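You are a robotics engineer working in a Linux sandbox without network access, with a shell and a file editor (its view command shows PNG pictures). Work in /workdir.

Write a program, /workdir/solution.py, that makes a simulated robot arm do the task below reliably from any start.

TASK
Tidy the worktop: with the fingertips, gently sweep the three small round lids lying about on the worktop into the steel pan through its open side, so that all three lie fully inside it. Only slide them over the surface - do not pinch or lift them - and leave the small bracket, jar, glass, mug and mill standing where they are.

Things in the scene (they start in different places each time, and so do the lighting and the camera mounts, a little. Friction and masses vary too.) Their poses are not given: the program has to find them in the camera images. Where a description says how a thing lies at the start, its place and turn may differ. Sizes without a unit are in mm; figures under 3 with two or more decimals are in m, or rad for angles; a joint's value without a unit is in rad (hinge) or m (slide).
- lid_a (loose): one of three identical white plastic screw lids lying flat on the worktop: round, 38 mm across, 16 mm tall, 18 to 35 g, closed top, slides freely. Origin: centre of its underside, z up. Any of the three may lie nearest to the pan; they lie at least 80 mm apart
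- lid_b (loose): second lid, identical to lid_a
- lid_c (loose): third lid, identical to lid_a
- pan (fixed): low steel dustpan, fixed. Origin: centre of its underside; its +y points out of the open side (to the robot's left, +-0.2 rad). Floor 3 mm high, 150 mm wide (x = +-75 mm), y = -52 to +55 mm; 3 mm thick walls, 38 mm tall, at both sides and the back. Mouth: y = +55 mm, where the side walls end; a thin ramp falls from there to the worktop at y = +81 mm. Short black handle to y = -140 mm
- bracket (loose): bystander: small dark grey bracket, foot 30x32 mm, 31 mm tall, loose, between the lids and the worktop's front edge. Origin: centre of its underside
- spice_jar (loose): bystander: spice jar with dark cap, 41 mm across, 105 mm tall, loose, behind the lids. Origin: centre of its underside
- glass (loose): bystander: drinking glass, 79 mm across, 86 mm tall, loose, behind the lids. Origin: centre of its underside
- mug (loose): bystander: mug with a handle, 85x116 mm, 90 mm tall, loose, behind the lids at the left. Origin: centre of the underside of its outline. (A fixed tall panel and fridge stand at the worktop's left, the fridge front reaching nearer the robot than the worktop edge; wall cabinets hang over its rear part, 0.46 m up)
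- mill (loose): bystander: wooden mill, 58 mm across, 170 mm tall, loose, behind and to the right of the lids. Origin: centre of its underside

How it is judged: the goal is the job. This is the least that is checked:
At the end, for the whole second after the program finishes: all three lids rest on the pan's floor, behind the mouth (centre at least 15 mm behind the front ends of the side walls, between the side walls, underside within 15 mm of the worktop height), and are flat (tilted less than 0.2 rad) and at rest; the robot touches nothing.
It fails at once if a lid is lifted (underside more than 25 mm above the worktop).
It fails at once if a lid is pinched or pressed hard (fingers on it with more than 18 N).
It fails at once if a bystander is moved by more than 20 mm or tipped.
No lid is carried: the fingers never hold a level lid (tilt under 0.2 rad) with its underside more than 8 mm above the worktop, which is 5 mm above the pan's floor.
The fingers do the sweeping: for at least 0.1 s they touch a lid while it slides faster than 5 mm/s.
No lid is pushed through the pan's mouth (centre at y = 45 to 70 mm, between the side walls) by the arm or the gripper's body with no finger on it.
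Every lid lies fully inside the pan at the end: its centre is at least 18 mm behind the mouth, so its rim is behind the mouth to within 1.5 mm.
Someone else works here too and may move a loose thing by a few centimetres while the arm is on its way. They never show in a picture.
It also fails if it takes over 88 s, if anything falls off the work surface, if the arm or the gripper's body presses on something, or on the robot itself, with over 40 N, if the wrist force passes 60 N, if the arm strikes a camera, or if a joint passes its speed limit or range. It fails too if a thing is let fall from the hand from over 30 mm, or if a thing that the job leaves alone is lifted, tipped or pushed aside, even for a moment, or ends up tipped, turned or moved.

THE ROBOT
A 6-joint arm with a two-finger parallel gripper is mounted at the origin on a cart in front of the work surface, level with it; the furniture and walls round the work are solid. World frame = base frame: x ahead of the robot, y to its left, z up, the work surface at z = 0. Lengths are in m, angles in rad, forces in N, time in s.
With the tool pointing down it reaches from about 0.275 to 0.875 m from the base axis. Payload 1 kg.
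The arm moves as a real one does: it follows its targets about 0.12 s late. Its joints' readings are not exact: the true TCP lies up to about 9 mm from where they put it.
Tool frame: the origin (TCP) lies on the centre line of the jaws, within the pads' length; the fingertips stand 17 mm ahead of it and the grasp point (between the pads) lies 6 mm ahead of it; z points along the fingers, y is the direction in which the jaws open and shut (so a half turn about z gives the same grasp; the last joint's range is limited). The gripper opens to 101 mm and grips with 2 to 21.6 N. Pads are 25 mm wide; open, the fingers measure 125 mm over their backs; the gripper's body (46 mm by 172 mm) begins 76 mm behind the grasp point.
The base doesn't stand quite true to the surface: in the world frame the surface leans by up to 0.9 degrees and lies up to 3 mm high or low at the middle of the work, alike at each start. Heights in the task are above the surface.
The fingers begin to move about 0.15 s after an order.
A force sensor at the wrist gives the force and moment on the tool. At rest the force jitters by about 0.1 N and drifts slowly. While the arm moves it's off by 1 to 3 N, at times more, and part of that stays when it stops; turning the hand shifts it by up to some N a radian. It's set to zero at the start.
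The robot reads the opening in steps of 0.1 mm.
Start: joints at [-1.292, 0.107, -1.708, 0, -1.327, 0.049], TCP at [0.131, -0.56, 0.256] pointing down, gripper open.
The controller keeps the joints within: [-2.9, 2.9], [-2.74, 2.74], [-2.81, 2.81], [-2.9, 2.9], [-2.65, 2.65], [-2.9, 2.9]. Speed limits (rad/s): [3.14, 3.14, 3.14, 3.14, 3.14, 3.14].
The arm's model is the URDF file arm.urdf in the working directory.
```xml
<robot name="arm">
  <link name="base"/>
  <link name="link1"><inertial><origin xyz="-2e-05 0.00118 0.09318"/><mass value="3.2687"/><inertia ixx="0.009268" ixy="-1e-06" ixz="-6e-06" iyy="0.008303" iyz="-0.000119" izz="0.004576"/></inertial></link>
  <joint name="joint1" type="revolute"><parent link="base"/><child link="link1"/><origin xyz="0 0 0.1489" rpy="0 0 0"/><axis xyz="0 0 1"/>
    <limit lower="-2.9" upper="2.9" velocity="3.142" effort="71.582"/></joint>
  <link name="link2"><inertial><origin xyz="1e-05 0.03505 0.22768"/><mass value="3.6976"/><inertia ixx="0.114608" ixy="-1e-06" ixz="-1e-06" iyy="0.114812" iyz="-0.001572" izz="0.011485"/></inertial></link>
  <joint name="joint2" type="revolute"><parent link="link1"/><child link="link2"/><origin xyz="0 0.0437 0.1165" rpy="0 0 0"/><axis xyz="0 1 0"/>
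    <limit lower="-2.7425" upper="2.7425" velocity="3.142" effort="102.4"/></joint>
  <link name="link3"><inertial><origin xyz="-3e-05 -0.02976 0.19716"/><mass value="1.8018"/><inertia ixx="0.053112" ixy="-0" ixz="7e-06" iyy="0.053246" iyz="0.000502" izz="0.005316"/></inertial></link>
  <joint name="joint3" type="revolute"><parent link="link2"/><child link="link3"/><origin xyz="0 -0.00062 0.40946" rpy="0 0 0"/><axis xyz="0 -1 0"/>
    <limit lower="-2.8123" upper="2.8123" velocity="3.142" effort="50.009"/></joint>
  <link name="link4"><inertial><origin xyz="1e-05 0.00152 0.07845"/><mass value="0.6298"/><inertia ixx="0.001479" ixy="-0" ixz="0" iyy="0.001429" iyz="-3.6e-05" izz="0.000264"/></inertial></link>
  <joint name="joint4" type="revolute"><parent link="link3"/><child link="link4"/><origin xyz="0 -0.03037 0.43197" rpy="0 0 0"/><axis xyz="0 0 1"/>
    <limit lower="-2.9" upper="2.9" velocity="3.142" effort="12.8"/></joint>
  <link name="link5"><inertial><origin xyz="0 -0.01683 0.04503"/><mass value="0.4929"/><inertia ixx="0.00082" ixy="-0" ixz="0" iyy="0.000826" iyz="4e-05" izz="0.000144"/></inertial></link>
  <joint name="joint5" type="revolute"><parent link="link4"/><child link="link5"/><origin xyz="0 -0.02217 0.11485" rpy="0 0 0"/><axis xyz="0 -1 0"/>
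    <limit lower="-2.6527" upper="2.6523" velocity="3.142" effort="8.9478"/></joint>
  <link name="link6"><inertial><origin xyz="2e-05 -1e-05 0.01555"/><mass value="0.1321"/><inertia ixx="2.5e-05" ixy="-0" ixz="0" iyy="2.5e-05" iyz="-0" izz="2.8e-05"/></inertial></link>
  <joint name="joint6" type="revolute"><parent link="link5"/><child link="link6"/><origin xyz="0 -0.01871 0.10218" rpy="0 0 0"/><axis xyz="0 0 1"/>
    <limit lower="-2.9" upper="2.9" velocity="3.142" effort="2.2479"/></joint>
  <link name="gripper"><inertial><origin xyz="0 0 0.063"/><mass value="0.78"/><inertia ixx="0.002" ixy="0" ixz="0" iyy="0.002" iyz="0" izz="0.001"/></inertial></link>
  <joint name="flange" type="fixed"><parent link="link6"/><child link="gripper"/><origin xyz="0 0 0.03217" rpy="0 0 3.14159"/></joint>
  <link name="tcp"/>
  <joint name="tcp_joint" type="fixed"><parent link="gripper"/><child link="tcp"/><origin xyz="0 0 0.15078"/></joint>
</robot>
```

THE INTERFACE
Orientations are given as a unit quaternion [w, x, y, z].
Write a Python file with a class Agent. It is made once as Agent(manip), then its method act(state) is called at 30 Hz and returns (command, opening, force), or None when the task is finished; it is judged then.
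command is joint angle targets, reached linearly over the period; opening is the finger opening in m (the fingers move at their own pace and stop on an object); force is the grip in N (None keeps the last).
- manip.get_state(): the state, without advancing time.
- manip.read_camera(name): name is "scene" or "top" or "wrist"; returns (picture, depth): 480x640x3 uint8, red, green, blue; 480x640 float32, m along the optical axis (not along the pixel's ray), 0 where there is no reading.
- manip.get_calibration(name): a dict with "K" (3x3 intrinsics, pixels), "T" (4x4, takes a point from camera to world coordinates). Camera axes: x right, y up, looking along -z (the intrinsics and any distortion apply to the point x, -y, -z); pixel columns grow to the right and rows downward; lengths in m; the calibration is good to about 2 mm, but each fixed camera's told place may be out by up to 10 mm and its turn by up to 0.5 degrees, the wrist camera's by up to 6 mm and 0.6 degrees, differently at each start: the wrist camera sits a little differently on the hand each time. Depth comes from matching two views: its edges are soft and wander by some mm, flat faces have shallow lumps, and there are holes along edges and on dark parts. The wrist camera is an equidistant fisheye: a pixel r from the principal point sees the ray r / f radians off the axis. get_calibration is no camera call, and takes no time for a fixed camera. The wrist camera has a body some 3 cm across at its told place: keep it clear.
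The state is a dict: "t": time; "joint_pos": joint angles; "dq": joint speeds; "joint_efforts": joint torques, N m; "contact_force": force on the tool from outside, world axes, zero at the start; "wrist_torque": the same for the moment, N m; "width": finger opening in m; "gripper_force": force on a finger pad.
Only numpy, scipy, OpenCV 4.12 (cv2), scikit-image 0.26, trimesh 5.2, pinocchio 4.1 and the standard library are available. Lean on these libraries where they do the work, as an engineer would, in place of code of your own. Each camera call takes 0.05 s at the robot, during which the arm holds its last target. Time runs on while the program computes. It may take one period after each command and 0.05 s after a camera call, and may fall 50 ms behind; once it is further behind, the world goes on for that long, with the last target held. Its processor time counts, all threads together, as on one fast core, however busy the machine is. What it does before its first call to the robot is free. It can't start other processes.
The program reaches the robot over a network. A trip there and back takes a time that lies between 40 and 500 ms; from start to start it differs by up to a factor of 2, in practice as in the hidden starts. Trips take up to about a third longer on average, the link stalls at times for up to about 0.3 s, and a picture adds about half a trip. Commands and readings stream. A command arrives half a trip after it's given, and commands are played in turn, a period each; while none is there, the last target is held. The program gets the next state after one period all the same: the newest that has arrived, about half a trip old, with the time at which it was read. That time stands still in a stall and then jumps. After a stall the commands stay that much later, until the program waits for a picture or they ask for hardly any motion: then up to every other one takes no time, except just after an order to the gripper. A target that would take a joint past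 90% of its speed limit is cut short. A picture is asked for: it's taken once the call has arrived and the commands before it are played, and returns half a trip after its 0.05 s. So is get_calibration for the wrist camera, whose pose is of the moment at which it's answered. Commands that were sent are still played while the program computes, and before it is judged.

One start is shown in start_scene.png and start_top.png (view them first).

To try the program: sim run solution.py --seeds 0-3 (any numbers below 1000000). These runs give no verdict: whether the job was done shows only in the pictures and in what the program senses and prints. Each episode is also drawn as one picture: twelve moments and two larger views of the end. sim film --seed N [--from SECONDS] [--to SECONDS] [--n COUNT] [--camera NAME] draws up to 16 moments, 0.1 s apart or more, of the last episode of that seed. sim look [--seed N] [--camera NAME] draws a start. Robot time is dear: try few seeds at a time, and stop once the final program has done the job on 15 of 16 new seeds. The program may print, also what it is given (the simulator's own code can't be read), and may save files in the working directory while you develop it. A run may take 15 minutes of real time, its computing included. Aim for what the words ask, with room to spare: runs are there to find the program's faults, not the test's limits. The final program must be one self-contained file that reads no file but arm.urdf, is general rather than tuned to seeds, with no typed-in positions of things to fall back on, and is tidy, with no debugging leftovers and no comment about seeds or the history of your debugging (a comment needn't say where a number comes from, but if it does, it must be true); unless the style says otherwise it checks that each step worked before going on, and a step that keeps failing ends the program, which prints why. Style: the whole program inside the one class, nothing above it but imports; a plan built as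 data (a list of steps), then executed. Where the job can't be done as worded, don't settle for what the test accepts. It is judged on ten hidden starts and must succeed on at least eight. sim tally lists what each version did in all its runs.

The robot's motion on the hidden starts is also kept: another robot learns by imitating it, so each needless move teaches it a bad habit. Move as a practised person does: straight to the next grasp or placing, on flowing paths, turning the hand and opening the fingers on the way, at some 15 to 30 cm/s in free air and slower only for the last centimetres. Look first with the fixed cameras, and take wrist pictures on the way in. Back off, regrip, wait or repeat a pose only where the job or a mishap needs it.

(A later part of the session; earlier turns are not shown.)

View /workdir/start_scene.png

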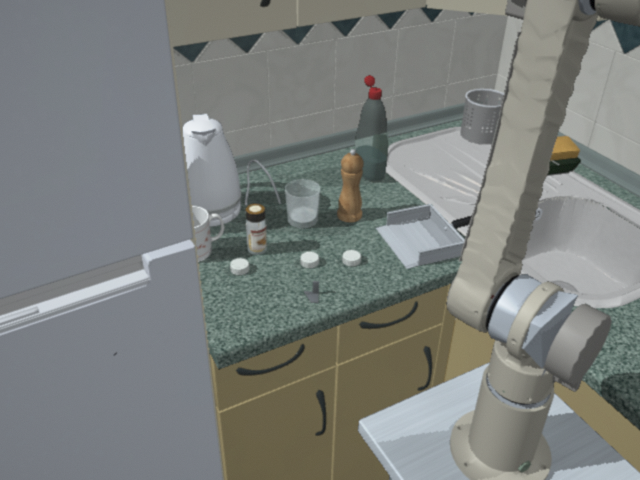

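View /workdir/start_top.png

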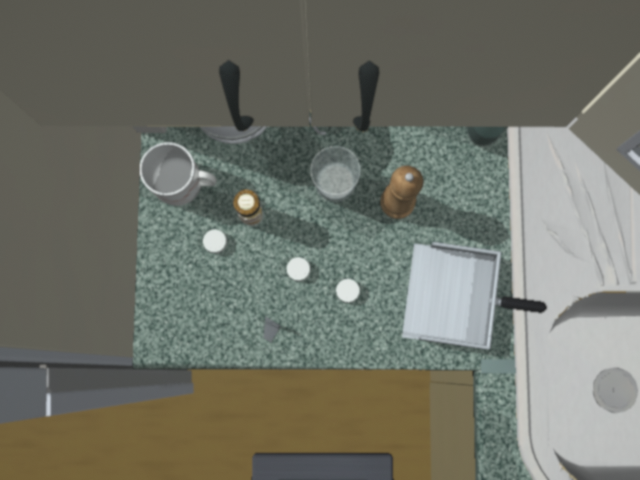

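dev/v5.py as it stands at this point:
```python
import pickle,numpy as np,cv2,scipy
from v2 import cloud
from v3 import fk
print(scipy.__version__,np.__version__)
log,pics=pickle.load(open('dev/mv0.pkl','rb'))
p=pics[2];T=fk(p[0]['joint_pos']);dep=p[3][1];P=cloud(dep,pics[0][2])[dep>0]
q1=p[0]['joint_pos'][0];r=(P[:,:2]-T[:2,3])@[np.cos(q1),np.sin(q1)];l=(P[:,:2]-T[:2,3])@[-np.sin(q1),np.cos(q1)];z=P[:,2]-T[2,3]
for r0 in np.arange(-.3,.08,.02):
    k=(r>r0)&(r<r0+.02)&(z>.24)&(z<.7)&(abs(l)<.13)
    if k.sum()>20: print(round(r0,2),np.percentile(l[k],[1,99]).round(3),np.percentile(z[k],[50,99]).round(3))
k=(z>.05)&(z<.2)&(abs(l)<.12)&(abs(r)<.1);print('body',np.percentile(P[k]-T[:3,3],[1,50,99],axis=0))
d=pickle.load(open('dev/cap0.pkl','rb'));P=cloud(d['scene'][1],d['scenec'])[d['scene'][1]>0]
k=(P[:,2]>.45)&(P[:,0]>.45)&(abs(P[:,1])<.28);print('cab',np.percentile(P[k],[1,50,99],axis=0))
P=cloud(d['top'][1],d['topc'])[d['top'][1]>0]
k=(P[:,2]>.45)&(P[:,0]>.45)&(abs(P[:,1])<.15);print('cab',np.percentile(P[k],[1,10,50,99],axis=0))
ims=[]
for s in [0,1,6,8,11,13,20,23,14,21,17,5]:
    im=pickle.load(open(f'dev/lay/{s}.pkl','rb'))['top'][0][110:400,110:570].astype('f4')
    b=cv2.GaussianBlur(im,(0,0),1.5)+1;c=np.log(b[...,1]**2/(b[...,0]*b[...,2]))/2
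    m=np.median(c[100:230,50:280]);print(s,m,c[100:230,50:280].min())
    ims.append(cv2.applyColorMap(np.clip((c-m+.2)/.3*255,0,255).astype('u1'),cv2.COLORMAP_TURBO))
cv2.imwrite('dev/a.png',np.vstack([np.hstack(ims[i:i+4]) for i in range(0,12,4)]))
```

```bash
cd /workdir; cat > solution.py <<'E'
import cv2
import numpy as np
import pinocchio as pin
from scipy import ndimage
from scipy.optimize import differential_evolution, least_squares, linear_sum_assignment
from scipy.special import comb


class Agent:
    """Sweeps three lids into a dustpan with the fingertips.

    The jaws stay narrower than a lid, so the front edges of the two fingers form a notch
    that steers a lid without gripping it. Each stroke is a curve fitted round the things on
    the worktop. The top camera gives the layout; the wrist camera, which sees the fingertips
    too, gives the exact places and heights.

    A hand pose is (x, y, height of the fingertips above the worktop, yaw, pitch, roll). Yaw is
    the way the notch faces; pitch leans the hand forward and roll leans it to its right.
    """

    # Lids and pan; points of the pan are in its own frame.
    LID_COUNT, LID_RADIUS, LID_HEIGHT = 3, 0.019, 0.016
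    PAN_SIDE, PAN_BACK, PAN_MOUTH, PAN_TOE, PAN_FLOOR = 0.075, -0.052, 0.055, 0.081, 0.003
    INSIDE_Y = 0.030                      # a lid counts as inside with its centre behind this line

    # Hand.
    TIP_AHEAD, FINGER_FRONT, FINGER_THICK = 0.017, 0.012, 0.007
    NOTCH_GAP, STRADDLE_GAP, GRIP_FORCE = 0.024, 0.096, 5.0
    SWEEP_HEIGHT, HOVER_HEIGHT, VIEW_HEIGHT, RUN_UP = 0.006, 0.048, 0.12, 0.008
    WRIST_UP, WRIST_LEFT, WRIST_RADIUS, WRIST_TURN = 0.30, 0.045, 0.047, 2.80

    # Motion.
    PERIOD = 1 / 30
    FREE_SPEED, SWEEP_SPEED, RAMP_SPEED, TOUCH_SPEED, ACCELERATION = 0.29, 0.15, 0.08, 0.05, 0.8
    FORCE_LIMIT = 9.0
    TRIES, TIME_LIMIT = 3, 78.0

    # Height map of the reach in front of the robot. Layer k holds all that is taller than
    # LAYER_FROM[k]; a part of the hand higher than LAYER_OVER[k] need only mind the next layer.
    CELL, MAP_CORNER, MAP_SHAPE = 0.002, np.array([0.29, -0.42]), (260, 420)
    LAYER_FROM, LAYER_OVER = (0.0, 0.048, 0.122, 0.20), (0.042, 0.122, 0.187)
    LEAST_GAP = np.array([0.003, 0.007, 0.007, 0.008])    # clearance needed from each layer
    COMFORT = 0.016                                       # further clearance that is sought

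    def __init__(self, manip):
        cv2.setNumThreads(1)
        self.manip = manip
        self.model = pin.buildModelFromUrdf("arm.urdf")
        self.data = self.model.createData()
        self.tcp = self.model.getFrameId("tcp")
        self.cells = self.MAP_CORNER + self.CELL * np.moveaxis(np.indices(self.MAP_SHAPE), 0, -1)
        self.cells = self.cells.astype(np.float32)
        self.rng = np.random.default_rng(0)

        self.cameras = {}                 # name -> intrinsics, pixel rays and mount
        self.heights = None               # height map without the lids and the pan
        self.distances = None             # distance to each layer of the map
        self.planes = {}                  # place -> (where, worktop plane measured there)
        self.lids = self.pan = self.top_plane = self.top_view = self.green = self.stroke = None
        self.state = self.joints = self.pose = None
        self.gap = self.NOTCH_GAP

        # Each step is (action, how many steps to go back if it fails).
        one_lid = [(self.choose_stroke, 0), (self.approach, 1), (self.push, 2)]
        self.plan = [(self.survey, 0), (self.inspect_pan, 0),
                     *one_lid * self.LID_COUNT, (self.withdraw, 3)]
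        self.step = 0
        self.commands = self.execute()

    def act(self, state):
        self.state = state
        joints = next(self.commands, None)
        return None if joints is None else (joints, self.gap, self.GRIP_FORCE)

    def execute(self):
        """Runs the plan. An action yields joint targets and returns why it failed, if it did."""
        self.joints = np.array(self.state["joint_pos"])
        failures = {}
        while self.step < len(self.plan):
            action, back = self.plan[self.step]
            trouble = yield from action()
            if trouble is None:
                self.step += 1
                continue
            print(f"{action.__name__}: {trouble}")
            failures[self.step] = failures.get(self.step, 0) + 1
            if failures[self.step] >= self.TRIES or self.state["t"] > self.TIME_LIMIT:
                print(f"Stopped: {action.__name__} keeps failing.")
                if self.pose is not None:
                    yield from self.glide(self.way_out(), self.SWEEP_SPEED)
                return
            self.step -= back
        print("All lids lie inside the pan.")

    # ------------------------------------------------------------------ steps

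    def survey(self):
        """Finds the worktop, the pan and the lids with the top camera."""
        yield from ()
        view = self.take_view("top")
        level = self.on_map(view["xy"]) & (np.abs(view["z"]) < 0.03)
        self.green = np.median(view["green"][level])
        self.top_plane = self.fit_worktop(view)
        self.level_view(view, self.top_plane)
        self.top_view = view
        self.pan = self.fit_pan(view, self.search_pan(view))
        if self.pan is None:
            return "the pan is not to be seen"
        self.lids = self.find_lids(view)
        if len(self.lids) != self.LID_COUNT:
            return f"{len(self.lids)} lids seen"

    def inspect_pan(self):
        """On the way in, measures fingertips, worktop and pan and ties the top camera to them."""
        if self.pose is None:
            self.pose = self.present_pose()
        over = self.from_pan([-0.02, self.PAN_TOE - 0.005])
        goal = np.r_[over, self.VIEW_HEIGHT, self.pan[2] - np.pi / 2, 0, 0]
        yield from self.glide([self.pose, goal], self.FREE_SPEED)
        yield from self.settle()
        view = self.take_view("wrist")
        if not self.calibrate_wrist(view):
            return "the fingertips are not to be seen"
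        self.measure_worktop(view, "pan")
        pan = self.fit_pan(view, self.pan)
        if pan is None:
            return "the pan is not where the top camera saw it"
        shift, self.pan = pan[:2] - self.pan[:2], pan
        self.cameras["top"]["mount"][:2, 3] += shift
        self.top_plane[2] -= self.top_plane[:2] @ shift
        self.top_view["xy"] += shift
        self.lids += shift
        self.heights = np.zeros(self.MAP_SHAPE, np.float32)
        self.update_map(self.top_view, self.lids)
        self.absorb(view)
        self.absorb(self.look_from_top())

    def choose_stroke(self):
        """Takes the lid nearest to the pan that has a clear way into it, or else frees one."""
        yield from ()
        waiting = [i for i in np.argsort(self.to_pan(self.lids)[:, 1]) if not self.inside(i)]
        self.stroke = None
        if not waiting:
            return None
        for kind in ("sweep", "drag"):
            for lid in waiting:
                stroke = self.plan_stroke(kind, lid)
                if stroke["slack"] >= 0:
                    self.stroke = stroke
                    return None
        self.absorb(self.look_from_top())
        return "no clear way to any lid"

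    def approach(self):
        """Goes to just above the start of the stroke and checks it against a close view."""
        if self.stroke is None:
            return None
        lid = self.stroke["lid"]
        for _ in range(self.TRIES):
            hover = self.stroke["poses"][0].copy()
            hover[2] = self.HOVER_HEIGHT
            yield from self.travel(hover, self.stroke["gap"])
            view = yield from self.look_from_wrist("lid")
            if lid not in self.absorb(view):
                yield from self.search()
                return "the lid is not where it was"
            self.stroke = self.plan_stroke(self.stroke["kind"], lid, self.stroke)
            if self.stroke["slack"] < 0:
                return "the way is no longer clear"
            offset = self.stroke["poses"][0] - hover
            if np.linalg.norm(offset[:2]) < 0.045 and abs(offset[3]) < 0.6:
                return None
        return "the lid does not stay in place"

    def push(self):
        """Comes down behind the lid, slides it along the stroke and checks that it got there."""
        if self.stroke is None:
            return None
        lid, poses, track = self.stroke["lid"], self.stroke["poses"], self.stroke["track"]
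        above = poses[0].copy()
        above[2] = self.HOVER_HEIGHT - 0.012
        speeds = np.where(self.to_pan(track)[:, 1] < self.PAN_TOE + self.LID_RADIUS + 0.01,
                          self.RAMP_SPEED, self.SWEEP_SPEED)
        speeds[:2] = self.TOUCH_SPEED
        free = yield from self.glide(np.vstack([self.pose, above, poses]),
                                     np.r_[self.SWEEP_SPEED, self.SWEEP_SPEED, speeds], guarded=True)
        if not free:
            yield from self.search()
            return "the fingers met resistance"
        self.lids[lid] = track[-1]
        if all(map(self.inside, range(self.LID_COUNT))) and self.step == len(self.plan) - 2:
            return None                   # withdraw checks this one
        if self.stroke["kind"] == "drag":
            self.plan[self.step + 1:self.step + 1] = self.plan[self.step - 2:self.step + 1]
        view = yield from self.look_from_wrist()
        seen = self.absorb(view)
        self.absorb(self.look_from_top(), seen)
        if self.stroke["kind"] == "sweep" and not (lid in seen and self.inside(lid)):
            if lid not in seen and self.inside(lid):
                yield from self.search()
            return "the lid did not arrive in the pan"

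    def withdraw(self):
        """Lifts the hand out of the pan and checks that all the lids lie inside."""
        path = self.way_out()
        path[-1, 2] += 0.01
        yield from self.glide(path, self.SWEEP_SPEED)
        view = yield from self.look_from_wrist()
        seen = self.absorb(view)
        if len(seen) < self.LID_COUNT:
            seen = yield from self.search()
        count = sum(map(self.inside, seen))
        if count < self.LID_COUNT:
            return f"only {count} lids seen inside the pan"

    def search(self):
        """After a mishap, looks for the lids afresh from above the pan."""
        over = self.from_pan([-0.02, self.PAN_TOE - 0.005])
        goal = np.r_[over, self.VIEW_HEIGHT, self.pan[2] - np.pi / 2, 0, 0]
        yield from self.travel(goal, self.NOTCH_GAP)
        view = yield from self.look_from_wrist()
        seen = self.absorb(view)
        return seen + self.absorb(self.look_from_top(), seen)

    # ------------------------------------------------------------------ frames

    @staticmethod
    def unit(angle):
        return np.stack([np.cos(angle), np.sin(angle)], -1)

    def to_pan(self, xy, pan=None):
        x, y, turn = self.pan if pan is None else pan
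        c, s = np.cos(turn), np.sin(turn)
        return (np.asarray(xy) - (x, y)) @ np.array([[c, -s], [s, c]])

    def from_pan(self, xy):
        x, y, turn = self.pan
        c, s = np.cos(turn), np.sin(turn)
        return np.asarray(xy) @ np.array([[c, s], [-s, c]]) + (x, y)

    def inside(self, lid):
        x, y = self.to_pan(self.lids[lid])
        return abs(x) < self.PAN_SIDE and self.PAN_BACK < y < self.INSIDE_Y

    def cell_of(self, xy):
        index = np.rint((xy - self.MAP_CORNER) / self.CELL).astype(np.intp)
        return (np.clip(index[..., 0], 0, self.MAP_SHAPE[0] - 1),
                np.clip(index[..., 1], 0, self.MAP_SHAPE[1] - 1))

    def on_map(self, xy):
        (x0, y0), (x1, y1) = self.cells[0, 0], self.cells[-1, -1]
        return (xy[..., 0] > x0) & (xy[..., 0] < x1) & (xy[..., 1] > y0) & (xy[..., 1] < y1)

    def worktop_plane(self, xy):
        """The worktop as z = a x + b y + c near xy, blended from the wrist camera's readings."""
        if not self.planes:
            return np.zeros(3)
        weights = [1 / (np.linalg.norm(xy - where) + 0.005) for where, _ in self.planes.values()]
        return np.average([plane for _, plane in self.planes.values()], 0, weights)

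    @staticmethod
    def hand_axes(poses):
        """Forward, right and up of the hand, as the rows of a matrix for each pose."""
        angles = np.moveaxis(poses[..., 3:], -1, 0)
        (cy, cp, cr), (sy, sp, sr) = np.cos(angles), np.sin(angles)
        rows = [(cp, -sp * sr, -sp * cr), (0, cr, -sr), (sp, cp * sr, cp * cr)]
        return np.stack([np.stack([f * cy + r * sy, f * sy - r * cy, u], -1) for f, r, u in rows], -2)

    def tool_frame(self, joints):
        pin.framesForwardKinematics(self.model, self.data, np.asarray(joints))
        return self.data.oMf[self.tcp].homogeneous.copy()

    def present_pose(self):
        """The pose of the hand, which hangs straight down at the start."""
        tool = self.tool_frame(self.state["joint_pos"])
        return np.r_[tool[:3, 3] + self.TIP_AHEAD * tool[:3, 2], np.arctan2(tool[1, 0], tool[0, 0]), 0, 0]

    # ------------------------------------------------------------------ seeing

    def take_view(self, name):
        """Takes a picture and returns its points and greenness at half resolution."""
        picture, depth = self.manip.read_camera(name)
        self.state = self.manip.get_state()
        tool = self.tool_frame(self.state["joint_pos"])
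        if name not in self.cameras:
            told = self.manip.get_calibration(name)
            mount = np.array(told["T"])
            if name == "wrist":
                mount = np.linalg.inv(self.tool_frame(self.manip.get_state()["joint_pos"])) @ mount
            K = np.array(told["K"])
            v, u = np.mgrid[:depth.shape[0]:2, :depth.shape[1]:2]
            x, y = (u - K[0, 2]) / K[0, 0], (v - K[1, 2]) / K[1, 1]
            angle = np.hypot(x, y) + 1e-9
            stretch = np.tan(angle) / angle if name == "wrist" else 1
            rays = np.dstack([x * stretch, -y * stretch, -np.ones_like(x)])
            self.cameras[name] = {"K": K, "rays": rays, "mount": mount}
        depth = cv2.medianBlur(depth, 5)[::2, ::2]
        colour = cv2.GaussianBlur(picture.astype(np.float32), (0, 0), 1.5)[::2, ::2] + 1
        view = {"name": name, "tool": tool, "depth": depth, "valid": depth > 0,
                "green": np.log(colour[..., 1] ** 2 / (colour[..., 0] * colour[..., 2])) / 2}
        self.locate_view(view)
        return view

    def locate_view(self, view):
        """Places the points of a view in the world and strikes out those of the hand."""
        camera, tool = self.cameras[view["name"]], view["tool"]
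        view["T"] = T = tool @ camera["mount"] if view["name"] == "wrist" else camera["mount"]
        points = (camera["rays"] * view["depth"][..., None]) @ T[:3, :3].T + T[:3, 3]
        view["xy"], view["z"] = points[..., :2], points[..., 2]
        view["local"] = (points - tool[:3, 3]) @ tool[:3, :3]
        x, y, z = np.moveaxis(view["local"], -1, 0)
        if view["name"] == "wrist":
            hand = (np.abs(x) < 0.018) & (np.abs(y) < self.gap / 2 + 0.014) & (z < self.TIP_AHEAD + 0.002)
            hand |= (np.abs(x) < 0.03) & (np.abs(y) < 0.09) & (z < -0.055) | (view["depth"] < 0.075)
            hand = cv2.morphologyEx(hand.astype(np.uint8), cv2.MORPH_OPEN, np.ones((2, 2)))
        else:
            hand = ((np.abs(x) < 0.045) & (np.abs(y) < 0.105) & (z < self.TIP_AHEAD)).astype(np.uint8)
        view["valid"] = (view["depth"] > 0) & (cv2.dilate(hand, np.ones((5, 5))) == 0)

    def calibrate_wrist(self, view):
        """Shifts the wrist camera's mount so that it sees the fingertips where they really are."""
        points = view["local"][view["depth"] > 0]
        points = points[np.all(np.abs(points - (0.005, 0, 0.01)) < (0.02, 0.03, 0.018), 1)]
        pads = points[points[:, 2] < 0.006]
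        if len(pads) < 60:
            return False
        front = np.percentile(pads[:, 0], 70)
        face = points[np.abs(points[:, 0] - front) < 0.001]
        middle = np.mean(np.percentile(face[face[:, 2] < 0.006, 1], [3, 97]))
        tip = np.percentile(face[:, 2], 99)
        error = np.array([front - self.FINGER_FRONT, middle, tip - self.TIP_AHEAD])
        if np.abs(error).max() > 0.012:
            return False
        self.cameras["wrist"]["mount"][:3, 3] -= error
        self.locate_view(view)
        return True

    def bare(self, view):
        """Pixels with the colour of the worktop."""
        return view["green"] > self.green - 0.05

    def fit_worktop(self, view):
        keep = view["valid"] & self.bare(view) & self.on_map(view["xy"]) & (np.abs(view["z"]) < 0.035)
        xy, z = view["xy"][keep][::3], view["z"][keep][::3]
        terms = np.c_[xy, np.ones(len(z))]
        miss = z - np.median(z)
        for limit in (0.008, 0.004, 0.003):
            near = np.abs(miss) < limit
            plane = np.linalg.lstsq(terms[near], z[near], rcond=None)[0]
            miss = z - terms @ plane
        return plane

    @staticmethod
    def level_view(view, plane):
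        view["plane"] = plane.copy()
        view["height"] = view["z"] - view["xy"] @ plane[:2] - plane[2]

    def measure_worktop(self, view, place):
        plane = self.fit_worktop(view)
        self.planes[place] = (self.pose[:2].copy(), plane)
        self.pose[2] = self.tip_height()
        self.level_view(view, plane)

    def tip_height(self):
        """Height of the commanded fingertips above the worktop as now known."""
        tool = self.tool_frame(self.joints)
        tip = tool[:3, 3] + self.TIP_AHEAD * tool[:3, 2]
        return tip[2] - self.worktop_plane(tip[:2]) @ np.r_[tip[:2], 1]

    def look_from_wrist(self, place=None):
        """A wrist view; given a place, the worktop's height there is measured as well."""
        yield from self.settle()
        view = self.take_view("wrist")
        if place:
            self.measure_worktop(view, place)
        else:
            self.level_view(view, self.worktop_plane(self.pose[:2]))
        return view

    def look_from_top(self):
        """A top view with the arm, and all else that is high up, struck out."""
        view = self.take_view("top")
        self.level_view(view, self.top_plane)
        high = ((view["height"] > self.LAYER_FROM[-1] - 0.01) | (view["depth"] == 0)).astype(np.uint8)
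        view["valid"] &= cv2.dilate(high, np.ones((7, 7))) == 0
        return view

    def wall_distance(self, local):
        """Distance of points, given in the pan's frame, from the pan's three walls."""
        x, y = np.abs(local[..., 0]), local[..., 1]
        side = np.hypot(x - self.PAN_SIDE, y - np.clip(y, self.PAN_BACK, self.PAN_MOUTH))
        return np.minimum(side, np.hypot(np.maximum(x - self.PAN_SIDE, 0), y - self.PAN_BACK))

    def wall_points(self, view):
        height = view["height"]
        tall = cv2.dilate((height > 0.055).astype(np.uint8), np.ones((5, 5))) > 0
        return view["xy"][view["valid"] & self.on_map(view["xy"]) & (height > 0.018) & ~tall]

    def search_pan(self, view):
        """Rough pose of the pan, by matching the outline of its walls."""
        walls = np.zeros(self.MAP_SHAPE, np.float32)
        walls[self.cell_of(self.wall_points(view))] = 1
        walls = cv2.dilate(walls, np.ones((2, 2)))
        patch = self.CELL * np.moveaxis(np.mgrid[-50:51, -50:51], 0, -1)
        matches = []
        for turn in np.linspace(-0.24, 0.24, 7):
            distance = self.wall_distance(self.to_pan(patch, (0, 0, turn)))
            outline = (distance < 0.006) - 0.5 * ((distance > 0.01) & (distance < 0.02))
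            _, score, _, (col, row) = cv2.minMaxLoc(cv2.filter2D(walls, -1, outline.astype(np.float32)))
            matches.append((score, *self.cells[row, col], turn))
        return np.array(max(matches)[1:], float)

    def fit_pan(self, view, pan):
        """Pose (x, y, turn) of the pan, fitted to the wall points near a guess, or None."""
        points = self.wall_points(view)
        for reach in (0.03, 0.008):
            near = points[self.wall_distance(self.to_pan(points, pan)) < reach]
            if len(near) < 60:
                return None
            near = near[::len(near) // 400 + 1]
            pan = least_squares(lambda p: self.wall_distance(self.to_pan(near, p)), pan,
                                loss="soft_l1", f_scale=0.003, x_scale=(1, 1, 10), xtol=1e-4).x
        x, y = self.to_pan(near, pan).T
        walls = (x < 0.01 - self.PAN_SIDE, x > self.PAN_SIDE - 0.01, y < self.PAN_BACK + 0.01)
        return pan if min(np.mean(wall) for wall in walls) > 0.1 else None

    def find_lids(self, view):
        """Centres of the lid-sized discs at lid height that stand free of taller things."""
        K, T, plane = self.cameras[view["name"]]["K"], view["T"], view["plane"]
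        tops = np.dstack([self.cells, self.cells @ plane[:2] + plane[2] + self.LID_HEIGHT])
        x, y, z = np.moveaxis((tops - T[:3, 3]) @ T[:3, :3], -1, 0)
        off_axis = np.hypot(x, y) + 1e-9
        scale = np.arctan2(off_axis, -z) / off_axis if view["name"] == "wrist" else -1 / z
        u = ((K[0, 2] + K[0, 0] * x * scale) / 2).astype(np.float32)
        v = ((K[1, 2] - K[1, 1] * y * scale) / 2).astype(np.float32)
        height = view["height"]
        lid = view["valid"] & ~self.bare(view) & (height > 0.011) & (height < 0.024)
        low = view["valid"] & ~lid & (height < 0.012)
        lid, low = (cv2.remap(mask.astype(np.float32), u, v, cv2.INTER_LINEAR) for mask in (lid, low))

        radius = self.CELL * np.hypot(*np.mgrid[-16:17, -16:17])
        disc = np.clip((self.LID_RADIUS - radius) / self.CELL + 0.5, 0, 1).astype(np.float32)
        ring = ((radius > 0.023) & (radius < 0.031)).astype(np.float32)
        score = cv2.filter2D(lid - low, -1, disc / disc.sum())
        score[cv2.filter2D(low, -1, ring / ring.sum()) < 0.25] = 0
        found = []
        while True:
            _, best, _, (col, row) = cv2.minMaxLoc(score)
            if best < 0.5:
                return np.array(found).reshape(-1, 2)
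            window = np.s_[max(row - 15, 0):row + 16, max(col - 15, 0):col + 16]
            distance = np.linalg.norm(self.cells[window] - self.cells[row, col], axis=-1)
            weights = np.maximum(score[window] - best + 0.08, 0) * (distance < 0.008)
            found.append(np.average(self.cells[window].reshape(-1, 2), 0, weights.ravel()).astype(float))
            score[window][distance < 0.03] = 0

    def absorb(self, view, settled=()):
        """Updates the map and the lids not yet settled from a view; returns the lids it shows."""
        spots = self.find_lids(view)
        open_lids = [i for i in range(self.LID_COUNT) if i not in settled]
        fresh = np.array([spot for spot in spots if all(
            np.linalg.norm(spot - self.lids[i]) > self.LID_RADIUS for i in settled)]).reshape(-1, 2)
        rows, cols = linear_sum_assignment(
            np.linalg.norm(self.lids[open_lids][:, None] - fresh, axis=-1) ** 2)
        seen = [open_lids[row] for row in rows]
        self.lids[seen] = fresh[cols]
        self.update_map(view, np.vstack([self.lids, spots]))
        return seen

    def update_map(self, view, lids):
        """Enters what a view shows, clears what it shows to be bare, and keeps the rest."""
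        height = view["height"]
        odd = (~self.bare(view) | (np.abs(height) > 0.01)).astype(np.uint8)
        odd = cv2.morphologyEx(odd, cv2.MORPH_OPEN, np.ones((3, 3))) > 0
        usable = view["valid"] & self.on_map(view["xy"]) & (height < 0.4)
        empty, taken = usable & ~odd, usable & odd
        fresh = np.zeros(self.MAP_SHAPE, np.float32)
        np.maximum.at(fresh, self.cell_of(view["xy"][taken]),
                      np.maximum(height[taken], 0.005).astype(np.float32))
        fresh = cv2.morphologyEx(fresh, cv2.MORPH_CLOSE, np.ones((3, 3)))
        cleared = np.zeros(self.MAP_SHAPE, np.uint8)
        cleared[self.cell_of(view["xy"][empty])] = 1
        cleared = cv2.morphologyEx(cleared, cv2.MORPH_CLOSE, np.ones((3, 3)))
        self.heights[(cleared > 0) & (fresh == 0)] = 0
        self.heights = np.maximum(self.heights, fresh)

        local = self.to_pan(self.cells)
        known = ((np.abs(local[..., 0]) < self.PAN_SIDE + 0.014) & (local[..., 1] > self.PAN_BACK - 0.014)
                 & (local[..., 1] < self.PAN_TOE + 0.014)).astype(np.uint8)
        self.heights[(known > 0) & (self.heights < 0.06)] = 0
        spots = np.zeros(self.MAP_SHAPE, np.uint8)
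        for row, col in zip(*self.cell_of(lids)):
            cv2.circle(spots, (int(col), int(row)), round(0.028 / self.CELL), 1, -1)
        self.heights[(spots > 0) & (self.heights < 0.026)] = 0
        self.distances = None

    # ------------------------------------------------------------------ planning

    def distance_layers(self):
        if self.distances is None:
            bulk = np.where(self.heights > 0, cv2.dilate(self.heights, np.ones((9, 9))), 0)
            layers = []
            for low in self.LAYER_FROM:
                solid = (bulk > low).astype(np.uint8)
                layers.append(cv2.distanceTransform(1 - solid, cv2.DIST_L2, 5)
                              - cv2.distanceTransform(solid, cv2.DIST_L2, 5))
            self.distances = np.minimum(np.array(layers) * self.CELL, 1)
            self.distances[0] = np.minimum(self.distances[0],
                                           self.wall_distance(self.to_pan(self.cells)) - 0.003)
        return self.distances

    def hand_slack(self, poses, gap):
        """Spare clearance of the discs that stand for the hand and wrist, and where they are."""
        finger = gap / 2 + self.FINGER_THICK / 2
        signs = [(a, b) for a in (-1, 1) for b in (-1, 1)]
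        discs = np.array(                 # forward, right, up, radius
            [(0.008 * a, finger * b, 0, 0.006) for a, b in signs]
            + [(0.015 * a, 0.078 * b, 0.08, 0.011) for a, b in signs]
            + [(0, right, 0.08, 0.024) for right in (-0.06, -0.03, 0, 0.03, 0.06)]
            + [(0, right, 0.15, 0.027) for right in (-0.066, -0.03, 0.03, 0.066)]
            + [(0.076, -0.018, 0.13, 0.027), (0.04, -0.01, 0.13, 0.025), (0, 0, self.WRIST_UP, self.WRIST_RADIUS)])
        centres = poses[..., None, :3] + discs[:, :3] @ self.hand_axes(poses)
        bearing = np.arctan2(poses[..., 1], poses[..., 0])
        centres[..., -1, :2] += self.WRIST_LEFT * self.unit(bearing + np.pi / 2)
        layer = sum(centres[..., 2] > over for over in self.LAYER_OVER)
        clearance = self.distance_layers()[(layer, *self.cell_of(centres[..., :2]))] - discs[:, 3]
        return clearance - self.LEAST_GAP[layer], centres[..., :2]

    def crowding(self, slack):
        """Cost of coming close to things, from spare clearances shaped (candidate, pose, disc)."""
        want = np.maximum(1 - slack / self.COMFORT, 0) ** 2
        return want.max(1).sum(-1) * 0.3 + want.mean(1).sum(-1) + 400 * np.maximum(-slack.min((1, 2)), 0)

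    @staticmethod
    def bezier(points, count):
        """Samples the Bezier curves whose control points run along the last axis but one."""
        degree = points.shape[-2] - 1
        t, k = np.linspace(0, 1, count)[:, None], np.arange(degree + 1)
        return comb(degree, k) * t ** k * (1 - t) ** (degree - k) @ points

    def sweep_shape(self, params, start, count):
        """Lid tracks, hand poses and costs of sweeps that end in the pan."""
        (heading, entry, lead, tail, bend, lane, depth, crab_start, crab_mid, crab_end, pitch, roll) = params
        goal = self.from_pan(np.c_[lane, depth])
        chord = goal - start
        span = np.linalg.norm(chord, axis=1)
        first = start + (lead * span)[:, None] * self.unit(heading)
        last = goal - (tail * span)[:, None] * self.unit(self.pan[2] - np.pi / 2 + entry)
        middle = (first + last) / 2 + bend[:, None] * chord[:, ::-1] * (1, -1)
        control = np.stack([np.broadcast_to(start, goal.shape), first, middle, last, goal], 1)
        track, tangent = self.bezier(control, count), self.bezier(np.diff(control, axis=1), count)
        course = np.arctan2(tangent[..., 0], -tangent[..., 1]) - np.pi / 2
        crab = self.bezier(np.c_[crab_start, crab_mid, crab_end][..., None], count)[..., 0]
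        yaw = course + crab

        # The hand is upright by the ramp, and rises with it.
        ahead = self.to_pan(track)[..., 1]
        upright = np.clip((ahead - self.PAN_TOE - self.LID_RADIUS) / 0.07, 0, 1)
        pitch = pitch[:, None] * upright ** 2 * (3 - 2 * upright)
        roll = np.broadcast_to(roll[:, None], yaw.shape)
        rise = np.interp(ahead, (self.PAN_MOUTH, self.PAN_TOE + self.LID_RADIUS), (self.PAN_FLOOR, 0))
        height = self.SWEEP_HEIGHT + rise + self.FINGER_FRONT * pitch + self.NOTCH_GAP / 2 * roll
        reach = self.FINGER_FRONT + np.sqrt(self.LID_RADIUS ** 2 - self.NOTCH_GAP ** 2 / 4) + 0.008 * pitch
        poses = np.dstack([track - reach[..., None] * self.unit(yaw), height, yaw, pitch, roll])

        steps = np.linalg.norm(np.diff(track, axis=1), axis=-1)
        turns = np.abs(np.diff(yaw, axis=1))
        cost = (6 * steps.sum(1) + 0.25 * turns.sum(1) + 0.012 * (turns ** 2 / (steps + 1e-4)).sum(1)
                + 3 * (crab ** 2).mean(1) + 1.5 * entry ** 2 + 1.5 * pitch[:, 0] + 4 * roll[:, 0])
        # Early lids go to the back and sides, to leave room for the others.
        to_follow = sum(not self.inside(i) for i in range(self.LID_COUNT)) > 1
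        cost += 50 * depth - 15 * np.abs(lane) if to_follow else 25 * np.maximum(depth, 0)
        return track, poses, self.unit(yaw[:, 0]), cost

    def drag_shape(self, params, start, count):
        """The same for short drags toward the robot with the pad of the far finger, jaws wide."""
        heading, length = params
        along = self.unit(heading)
        track = self.bezier(np.stack([np.broadcast_to(start, along.shape), start + length[:, None] * along], 1), count)
        poses = np.zeros((len(heading), count, 6))
        poses[..., :2] = track + (self.STRADDLE_GAP / 2 - self.LID_RADIUS) * along[:, None]
        poses[..., 2] = self.SWEEP_HEIGHT
        poses[..., 3] = heading[:, None] + np.pi / 2
        room = self.distance_layers()[(1, *self.cell_of(track[:, -1]))]
        return track, poses, along, 6 * length + 60 * np.maximum(0.11 - room, 0)

    def rate_strokes(self, kind, lid, params, count):
        """Costs, least spare clearances, lid tracks and hand poses of candidate strokes."""
        shape, gap = {"sweep": (self.sweep_shape, self.NOTCH_GAP), "drag": (self.drag_shape, self.STRADDLE_GAP)}[kind]
        track, poses, onset, cost = shape(params, self.lids[lid], count)
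        poses, track = (np.concatenate([a[:, :1], a], 1) for a in (poses, track))
        poses[:, 0, :2] -= self.RUN_UP * onset

        slack, discs = self.hand_slack(poses, gap)
        lid_slack = self.distance_layers()[(0, *self.cell_of(track))] - self.LID_RADIUS
        lid_slack += np.maximum(0.001 - lid_slack[:, :1], 0)
        # The last joint turns with the bearing of the hand, against its yaw and with its lean.
        bearing = np.arctan2(poses[..., 1], poses[..., 0])
        lean = poses[..., 4] * np.sin(poses[..., 3] - bearing) - poses[..., 5] * np.cos(poses[..., 3] - bearing)
        twist = bearing + 0.06 - poses[..., 3] + 0.6 * lean
        slack = np.dstack([slack, lid_slack, 0.2 * (self.WRIST_TURN - twist)])
        cost += self.crowding(slack)
        least = slack.min((1, 2))

        # Other lids may be brushed, but the fingers must not come down on one.
        for other in np.delete(self.lids, lid, 0):
            from_fingers = np.linalg.norm(discs[:, :, :4] - other, axis=-1).min(-1) - self.LID_RADIUS - 0.006
            from_lid = np.linalg.norm(track - other, axis=-1) - 2 * self.LID_RADIUS
            cost += 2 * np.maximum(1 - np.minimum(from_fingers, from_lid).min(1) / 0.006, 0) ** 2
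            least = np.minimum(least, from_fingers[:, 0])
        return cost, least, track, poses, gap

    def plan_stroke(self, kind, lid, earlier=None):
        """The best stroke of a kind for a lid; an earlier one is kept if it is still as good."""
        crab = (-0.42, 0.42)
        bounds = {"sweep": [(-3.2, -0.3), (-0.5, 0.5), (0.08, 0.5), (0.1, 0.5), (-0.4, 0.4), (-0.034, 0.034),
                            (-0.016, 0.016), crab, crab, crab, (0, 0.28), (0, 0.12)],
                  "drag": [(-4.0, -2.3), (0.03, 0.09)]}[kind]

        def describe(params):
            cost, least, track, poses, gap = self.rate_strokes(kind, lid, params[:, None], 60)
            return {"kind": kind, "lid": lid, "params": params, "gap": gap,
                    "cost": cost[0], "slack": least[0], "track": track[0], "poses": poses[0]}

        low, high = np.transpose(bounds)
        population = self.rng.uniform(low, high, (60, len(bounds)))
        if earlier is not None:
            kept = describe(earlier["params"])
            if kept["slack"] >= 0 and kept["cost"] < earlier["cost"] + 1:
                return kept
            population = earlier["params"] + 0.25 * (population - (low + high) / 2)
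            population[0] = earlier["params"]
        best = differential_evolution(
            lambda params: self.rate_strokes(kind, lid, params, 22)[0], bounds, init=population,
            maxiter=35, mutation=(0.4, 0.8), recombination=0.8, tol=0.005, polish=False,
            vectorized=True, updating="deferred", rng=self.rng)
        return describe(best.x)

    def way_out(self):
        """Poses that back the fingers away from the lid just pushed and up to travelling height."""
        path = np.tile(self.pose, (3, 1))
        if self.pose[2] < self.HOVER_HEIGHT - 0.02:
            dragged = self.gap == self.STRADDLE_GAP
            back = -self.unit(self.pose[3] - np.pi / 2 * dragged)
            path[1:, :2] += np.outer((0.006, 0.008 if dragged else 0.022), back)
            path[1:, 2] = self.pose[2] + 0.003, self.HOVER_HEIGHT
        return path

    # ------------------------------------------------------------------ moving

    def travel(self, goal, gap):
        """Moves through free air to a pose, bowing up or toward the robot only as far as needed."""
        out = self.way_out()
        bows = np.array([(-back, 0, up, 0, 0, 0) for back in (0, 0.03, 0.06, 0.1) for up in (0, 0.04, 0.08, 0.12)])
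        control = np.tile(np.linspace(out[-1], goal, 4), (len(bows), 1, 1))
        control[:, 1:3] += bows[:, None]
        routes = self.bezier(control, 30)
        slack, _ = self.hand_slack(routes, max(gap, self.gap))
        route = routes[np.argmin(self.crowding(slack) + 8 * np.linalg.norm(bows, axis=1))]
        yield from self.glide(np.vstack([out, route]), self.FREE_SPEED, gap=gap)

    def glide(self, path, speeds, guarded=False, gap=None):
        """Follows poses with rounded corners. Guarded, it stops at resistance and returns False."""
        path = np.asarray(path)
        weights = np.array([1, 1, 1, 0.11, 0.2, 0.2])
        marks = np.r_[0, np.cumsum(np.linalg.norm(np.diff(path, axis=0) * weights, axis=1) + 1e-9)]
        if marks[-1] < 0.001:
            return True
        along = np.linspace(0, marks[-1], int(marks[-1] / 0.001) + 3)
        dense = np.column_stack([np.interp(along, marks, column) for column in path.T])
        padded = np.pad(dense, ((16, 16), (0, 0)), "reflect", reflect_type="odd")
        dense = ndimage.gaussian_filter1d(padded, 4, axis=0)[16:-16]

        # Speed profile: within the given speeds, and within the acceleration along and across the path.
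        bend = np.linalg.norm(np.gradient(np.gradient(dense * weights, along, axis=0), along, axis=0), axis=1)
        square = np.minimum(np.interp(along, marks, np.broadcast_to(speeds, len(path))) ** 2,
                            self.ACCELERATION / (bend + 1e-6))
        square[[0, -1]] = 0
        gain = 2 * self.ACCELERATION * along
        square = np.minimum(np.minimum.accumulate(square - gain) + gain,
                            np.minimum.accumulate((square + gain)[::-1])[::-1] - gain)
        speed = np.sqrt(np.maximum(square, 0))
        times = np.r_[0, np.cumsum(2 * np.diff(along) / (speed[1:] + speed[:-1]))]
        ticks = np.arange(-self.PERIOD, times[-1] + 3 * self.PERIOD, self.PERIOD)
        progress = ndimage.uniform_filter1d(np.interp(ticks, times, along), 5, mode="nearest")

        calm = np.array(self.state["contact_force"])
        strained = 0
        for mark in progress:
            self.pose = np.array([np.interp(mark, along, column) for column in dense.T])
            if gap is not None and self.pose[2] > self.HOVER_HEIGHT - 0.015:
                self.gap = gap
            yield self.reach(self.pose)
            force = np.linalg.norm(self.state["contact_force"] - calm)
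            strained = strained + 1 if guarded and force > self.FORCE_LIMIT else 0
            if strained > 1:
                return False
        return True

    def reach(self, pose):
        """Joint targets for a pose, by Newton steps from the last ones."""
        forward, right, up = self.hand_axes(pose)
        rotation = np.column_stack([forward, right, -up])
        position = pose[:3] + self.TIP_AHEAD * up
        position[2] += self.worktop_plane(pose[:2]) @ np.r_[pose[:2], 1]
        for _ in range(3):
            tool = self.tool_frame(self.joints)
            error = np.r_[position - tool[:3, 3], pin.log3(rotation @ tool[:3, :3].T)]
            jacobian = pin.computeFrameJacobian(self.model, self.data, self.joints, self.tcp,
                                                pin.LOCAL_WORLD_ALIGNED)
            self.joints = self.joints + np.linalg.solve(jacobian, error)
        return np.clip(self.joints, self.model.lowerPositionLimit + 0.02, self.model.upperPositionLimit - 0.02)

    def settle(self):
        """Holds the last target just long enough for the lagging arm and jaws to arrive."""
        for _ in range(3):
            yield self.reach(self.pose)
        for _ in range(30):
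            if abs(self.state["width"] - self.gap) < 0.003:
                return
            yield self.reach(self.pose)
E
cat > dev/off.py <<'E'
import sys,pickle,time,numpy as np,cv2
sys.path.insert(0,'.')
from solution import Agent
np.set_printoptions(precision=3,suppress=True,linewidth=200)
class M:
    def __init__(s,d): s.d=d
    def read_camera(s,n): return s.d[n]
    def get_calibration(s,n): return s.d[n+'c']
    def get_state(s): return s.d['st']
def run(g):
    try:
        while True: next(g)
    except StopIteration as e: return e.value
def draw(a):
    h=a.heights
    im=np.zeros(h.shape+(3,),'u1')
    for k,c in enumerate([(90,90,90),(0,140,0),(0,200,200),(0,0,220)]): im[a.distance_layers()[k]<=0]=c
    im=cv2.resize(im[::-1,::-1],None,fx=1.5,fy=1.5,interpolation=0).copy()
    for l in a.lids: cv2.circle(im,px(a,l),14,(255,255,255),1)
    return im
def px(a,p):
    r,c=(np.array(p)-a.MAP_CORNER)/a.CELL;return int((419-c)*1.5),int((259-r)*1.5)
def drawstroke(a,im,s,col):
    cv2.polylines(im,[np.array([px(a,p) for p in s['track']])],False,col,1)
    for p in s['poses'][::10]:
        ax=a.hand_axes(p);cv2.polylines(im,[np.array([px(a,(p[:3]+np.array([f*.023,r*.086,.087])@ax)[:2]) for f,r in [(1,1),(1,-1),(-1,-1),(-1,1)]])],True,tuple(c//2 for c in col),1)
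if __name__=='__main__':
  ims=[]
  for s in range(24):
    d=pickle.load(open(f'dev/lay/{s}.pkl','rb'));a=Agent(M(d));a.state=d['st']
    t=time.process_time();r=run(a.survey());t1=time.process_time()-t
    print(s,r,a.pan,a.lids.ravel(),'%.3f'%t1)
    if r: continue
    a.heights=np.zeros(a.MAP_SHAPE,'f4');a.update_map(a.top_view,a.lids);im=draw(a)
    for k in range(5):
        t=time.process_time();a.look_from_top=lambda:a.top_view
        ab=a.absorb;a.absorb=lambda v:0
        r=run(a.choose_stroke());S=a.stroke
        if r: print('   ',r)
        if S is None: break
        print('   ',S['kind'],S['lid'],'slack %.1f cost %.2f t %.2f'%(S['slack']*1e3,S['cost'],time.process_time()-t),S['params'])
        drawstroke(a,im,S,[(255,128,0),(255,0,255),(0,160,255),(255,255,255),(0,255,0)][k]);a.lids[S['lid']]=S['track'][-1]
    cv2.putText(im,str(s),(40,40),0,.8,(255,255,255),2);ims.append(im[20:350,20:560])
  for j in (0,1): cv2.imwrite(f'dev/{"ab"[j]}.png',np.vstack([np.hstack(ims[i:i+3]) for i in range(12*j,12*j+12,3) if len(ims[i:i+3])==3]))
E
OMP_NUM_THREADS=1 OPENBLAS_NUM_THREADS=1 python3 dev/off.py
```

View /workdir/dev/a.png

```text
0 None [ 0.492 -0.213 -0.203] [ 0.698 -0.018  0.469  0.088  0.584  0.202] 0.565
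    sweep 1 slack 13.2 cost 0.68 t 0.48 [-1.414 -0.012  0.244  0.139 -0.049 -0.033 -0.016 -0.172  0.014 -0.026  0.002  0.001]
    no clear way to any lid
1 4 lids seen [ 0.482 -0.157  0.171] [ 0.5    0.233  0.65   0.02   0.467 -0.016  0.568  0.011] 0.379
2 4 lids seen [ 0.546 -0.228 -0.163] [ 0.509  0.009  0.457  0.185  0.701  0.031  0.707 -0.003] 0.338
3 None [ 0.506 -0.243  0.031] [ 0.457  0.19   0.659 -0.06   0.533 -0.052] 0.343
    sweep 2 slack 13.6 cost 0.45 t 0.51 [-2.612 -0.048  0.231  0.482 -0.048 -0.034 -0.016 -0.082 -0.008 -0.28   0.014  0.002]
    sweep 0 slack 12.0 cost 1.73 t 0.57 [-1.268  0.14   0.268  0.238 -0.004  0.034 -0.016 -0.051  0.162  0.114  0.103  0.007]
    no clear way to any lid
4 None [ 0.496 -0.233 -0.179] [ 0.545  0.153  0.573  0.089  0.563 -0.031] 0.502
    sweep 2 slack 5.6 cost 1.34 t 0.25 [-2.861 -0.103  0.162  0.306  0.045 -0.034 -0.016  0.288 -0.296 -0.163  0.075  0.114]
    sweep 1 slack 10.8 cost 1.70 t 0.26 [-2.287  0.293  0.164  0.356  0.162  0.034 -0.016  0.077 -0.149 -0.041  0.003  0.096]
    sweep 0 slack 13.2 cost 2.88 t 0.21 [-2.083  0.191  0.194  0.349  0.011 -0.001  0.013 -0.09   0.09  -0.045  0.001  0.   ]
5 4 lids seen [ 0.53  -0.219 -0.085] [ 0.654 -0.042  0.481  0.019  0.557  0.12   0.651 -0.073] 0.274
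6 None [ 0.513 -0.225 -0.055] [ 0.724 -0.062  0.561  0.003  0.532  0.218] 0.273
    sweep 1 slack 14.8 cost 0.29 t 0.62 [-1.828 -0.094  0.124  0.366 -0.019 -0.034 -0.016 -0.1    0.191 -0.187  0.002  0.   ]
    drag 2 slack 10.0 cost 0.43 t 0.83 [-2.328  0.06 ]
    sweep 2 slack 12.6 cost 1.32 t 0.55 [-1.444  0.078  0.357  0.234 -0.007  0.034 -0.016  0.094 -0.011  0.118  0.02   0.   ]
    no clear way to any lid
7 0 lids seen [ 0.513 -0.218 -0.125] [] 0.341
8 4 lids seen [ 0.484 -0.229  0.118] [ 0.682 -0.047  0.496  0.18   0.677 -0.014  0.478  0.005] 0.447
9 None [ 0.49  -0.201  0.103] [ 0.694 -0.046  0.537  0.139  0.458  0.017] 0.557
    sweep 2 slack 11.0 cost 0.47 t 0.79 [-2.09  -0.001  0.273  0.43   0.056 -0.033 -0.016  0.294 -0.144 -0.029  0.011  0.001]
    sweep 1 slack 8.7 cost 1.56 t 0.90 [-1.58   0.042  0.369  0.3   -0.157  0.031 -0.016 -0.333 -0.085  0.241  0.015  0.006]
    no clear way to any lid
10 4 lids seen [ 0.507 -0.212 -0.155] [ 0.651 -0.002  0.552  0.207  0.657  0.035  0.491  0.068] 0.563
11 5 lids seen [ 0.46  -0.215 -0.189] [ 0.453  0.106  0.651  0.049  0.444 -0.036  0.505  0.015  0.654  0.011] 0.516
12 None [ 0.515 -0.2   -0.129] [ 0.45   0.21   0.546  0.101  0.506 -0.053] 0.531
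    sweep 2 slack 13.6 cost -0.32 t 0.45 [-1.722 -0.004  0.183  0.302 -0.001 -0.034 -0.016 -0.018  0.053 -0.042  0.002  0.   ]
    sweep 1 slack 12.0 cost 0.94 t 0.35 [-1.814  0.182  0.214  0.157  0.068  0.025 -0.016  0.105 -0.058  0.069  0.     0.001]
    sweep 0 slack 13.8 cost 3.09 t 0.38 [-1.28   0.077  0.199  0.162 -0.013 -0.004  0.016 -0.066 -0.029  0.141  0.119  0.002]
13 5 lids seen [ 0.494 -0.199 -0.074] [ 0.663 -0.039  0.472 -0.061  0.489  0.178  0.682 -0.001  0.547  0.045] 0.559
14 4 lids seen [ 0.501 -0.22   0.173] [ 0.69   0.024  0.462  0.139  0.514 -0.077  0.527  0.069] 0.544
15 None [ 0.497 -0.214 -0.173] [ 0.539  0.046  0.552  0.195  0.695 -0.049] 0.403
    sweep 0 slack 13.8 cost 0.42 t 0.92 [-1.87  -0.012  0.356  0.27   0.006 -0.034 -0.016 -0.02   0.067 -0.113  0.004  0.004]
    sweep 1 slack 13.0 cost 1.76 t 0.91 [-2.245  0.114  0.277  0.299  0.02   0.034 -0.016 -0.044 -0.219  0.166  0.051  0.001]
    no clear way to any lid
16 4 lids seen [ 0.515 -0.235 -0.065] [ 0.508  0.178  0.566 -0.069  0.667 -0.025  0.514  0.002] 0.400
17 2 lids seen [ 0.501 -0.219 -0.056] [ 0.499  0.022  0.472 -0.053] 0.366
18 4 lids seen [ 0.513 -0.225 -0.157] [ 0.69  -0.001  0.524  0.084  0.555  0.196  0.576 -0.101] 0.376
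19 5 lids seen [ 0.545 -0.208 -0.166] [ 0.676  0.047  0.471 -0.01   0.539  0.149  0.548  0.081  0.689  0.011] 0.415
20 2 lids seen [ 0.508 -0.224 -0.004] [ 0.525  0.107  0.502 -0.069] 0.548
21 2 lids seen [ 0.527 -0.197 -0.171] [ 0.524  0.011  0.466 -0.033] 0.559
22 None [ 0.482 -0.204  0.05 ] [ 0.496 -0.067  0.494  0.159  0.691 -0.042] 0.566
    sweep 0 slack 13.0 cost -0.05 t 0.44 [-2.33  -0.086  0.341  0.318 -0.036 -0.034 -0.016 -0.068  0.039 -0.161  0.     0.001]
    sweep 1 slack 11.0 cost 1.40 t 0.92 [-1.203  0.035  0.43   0.348 -0.052  0.031 -0.016 -0.165  0.061 -0.013  0.017  0.009]
    no clear way to any lid
23 5 lids seen [ 0.51  -0.239 -0.159] [ 0.673 -0.01   0.676  0.029  0.525 -0.019  0.515  0.132  0.572 -0.097] 0.412
Traceback (most recent call last):
  File "/workdir/dev/off.py", line 44, in <module>
    for j in (0,1): cv2.imwrite(f'dev/{"ab"[j]}.png',np.vstack([np.hstack(ims[i:i+3]) for i in range(12*j,12*j+12,3) if len(ims[i:i+3])==3]))
                                                     ~~~~~~~~~^^^^^^^^^^^^^^^^^^^^^^^^^^^^^^^^^^^^^^^^^^^^^^^^^^^^^^^^^^^^^^^^^^^^^^^^^^^^^^
ValueError: need at least one array to concatenate
```

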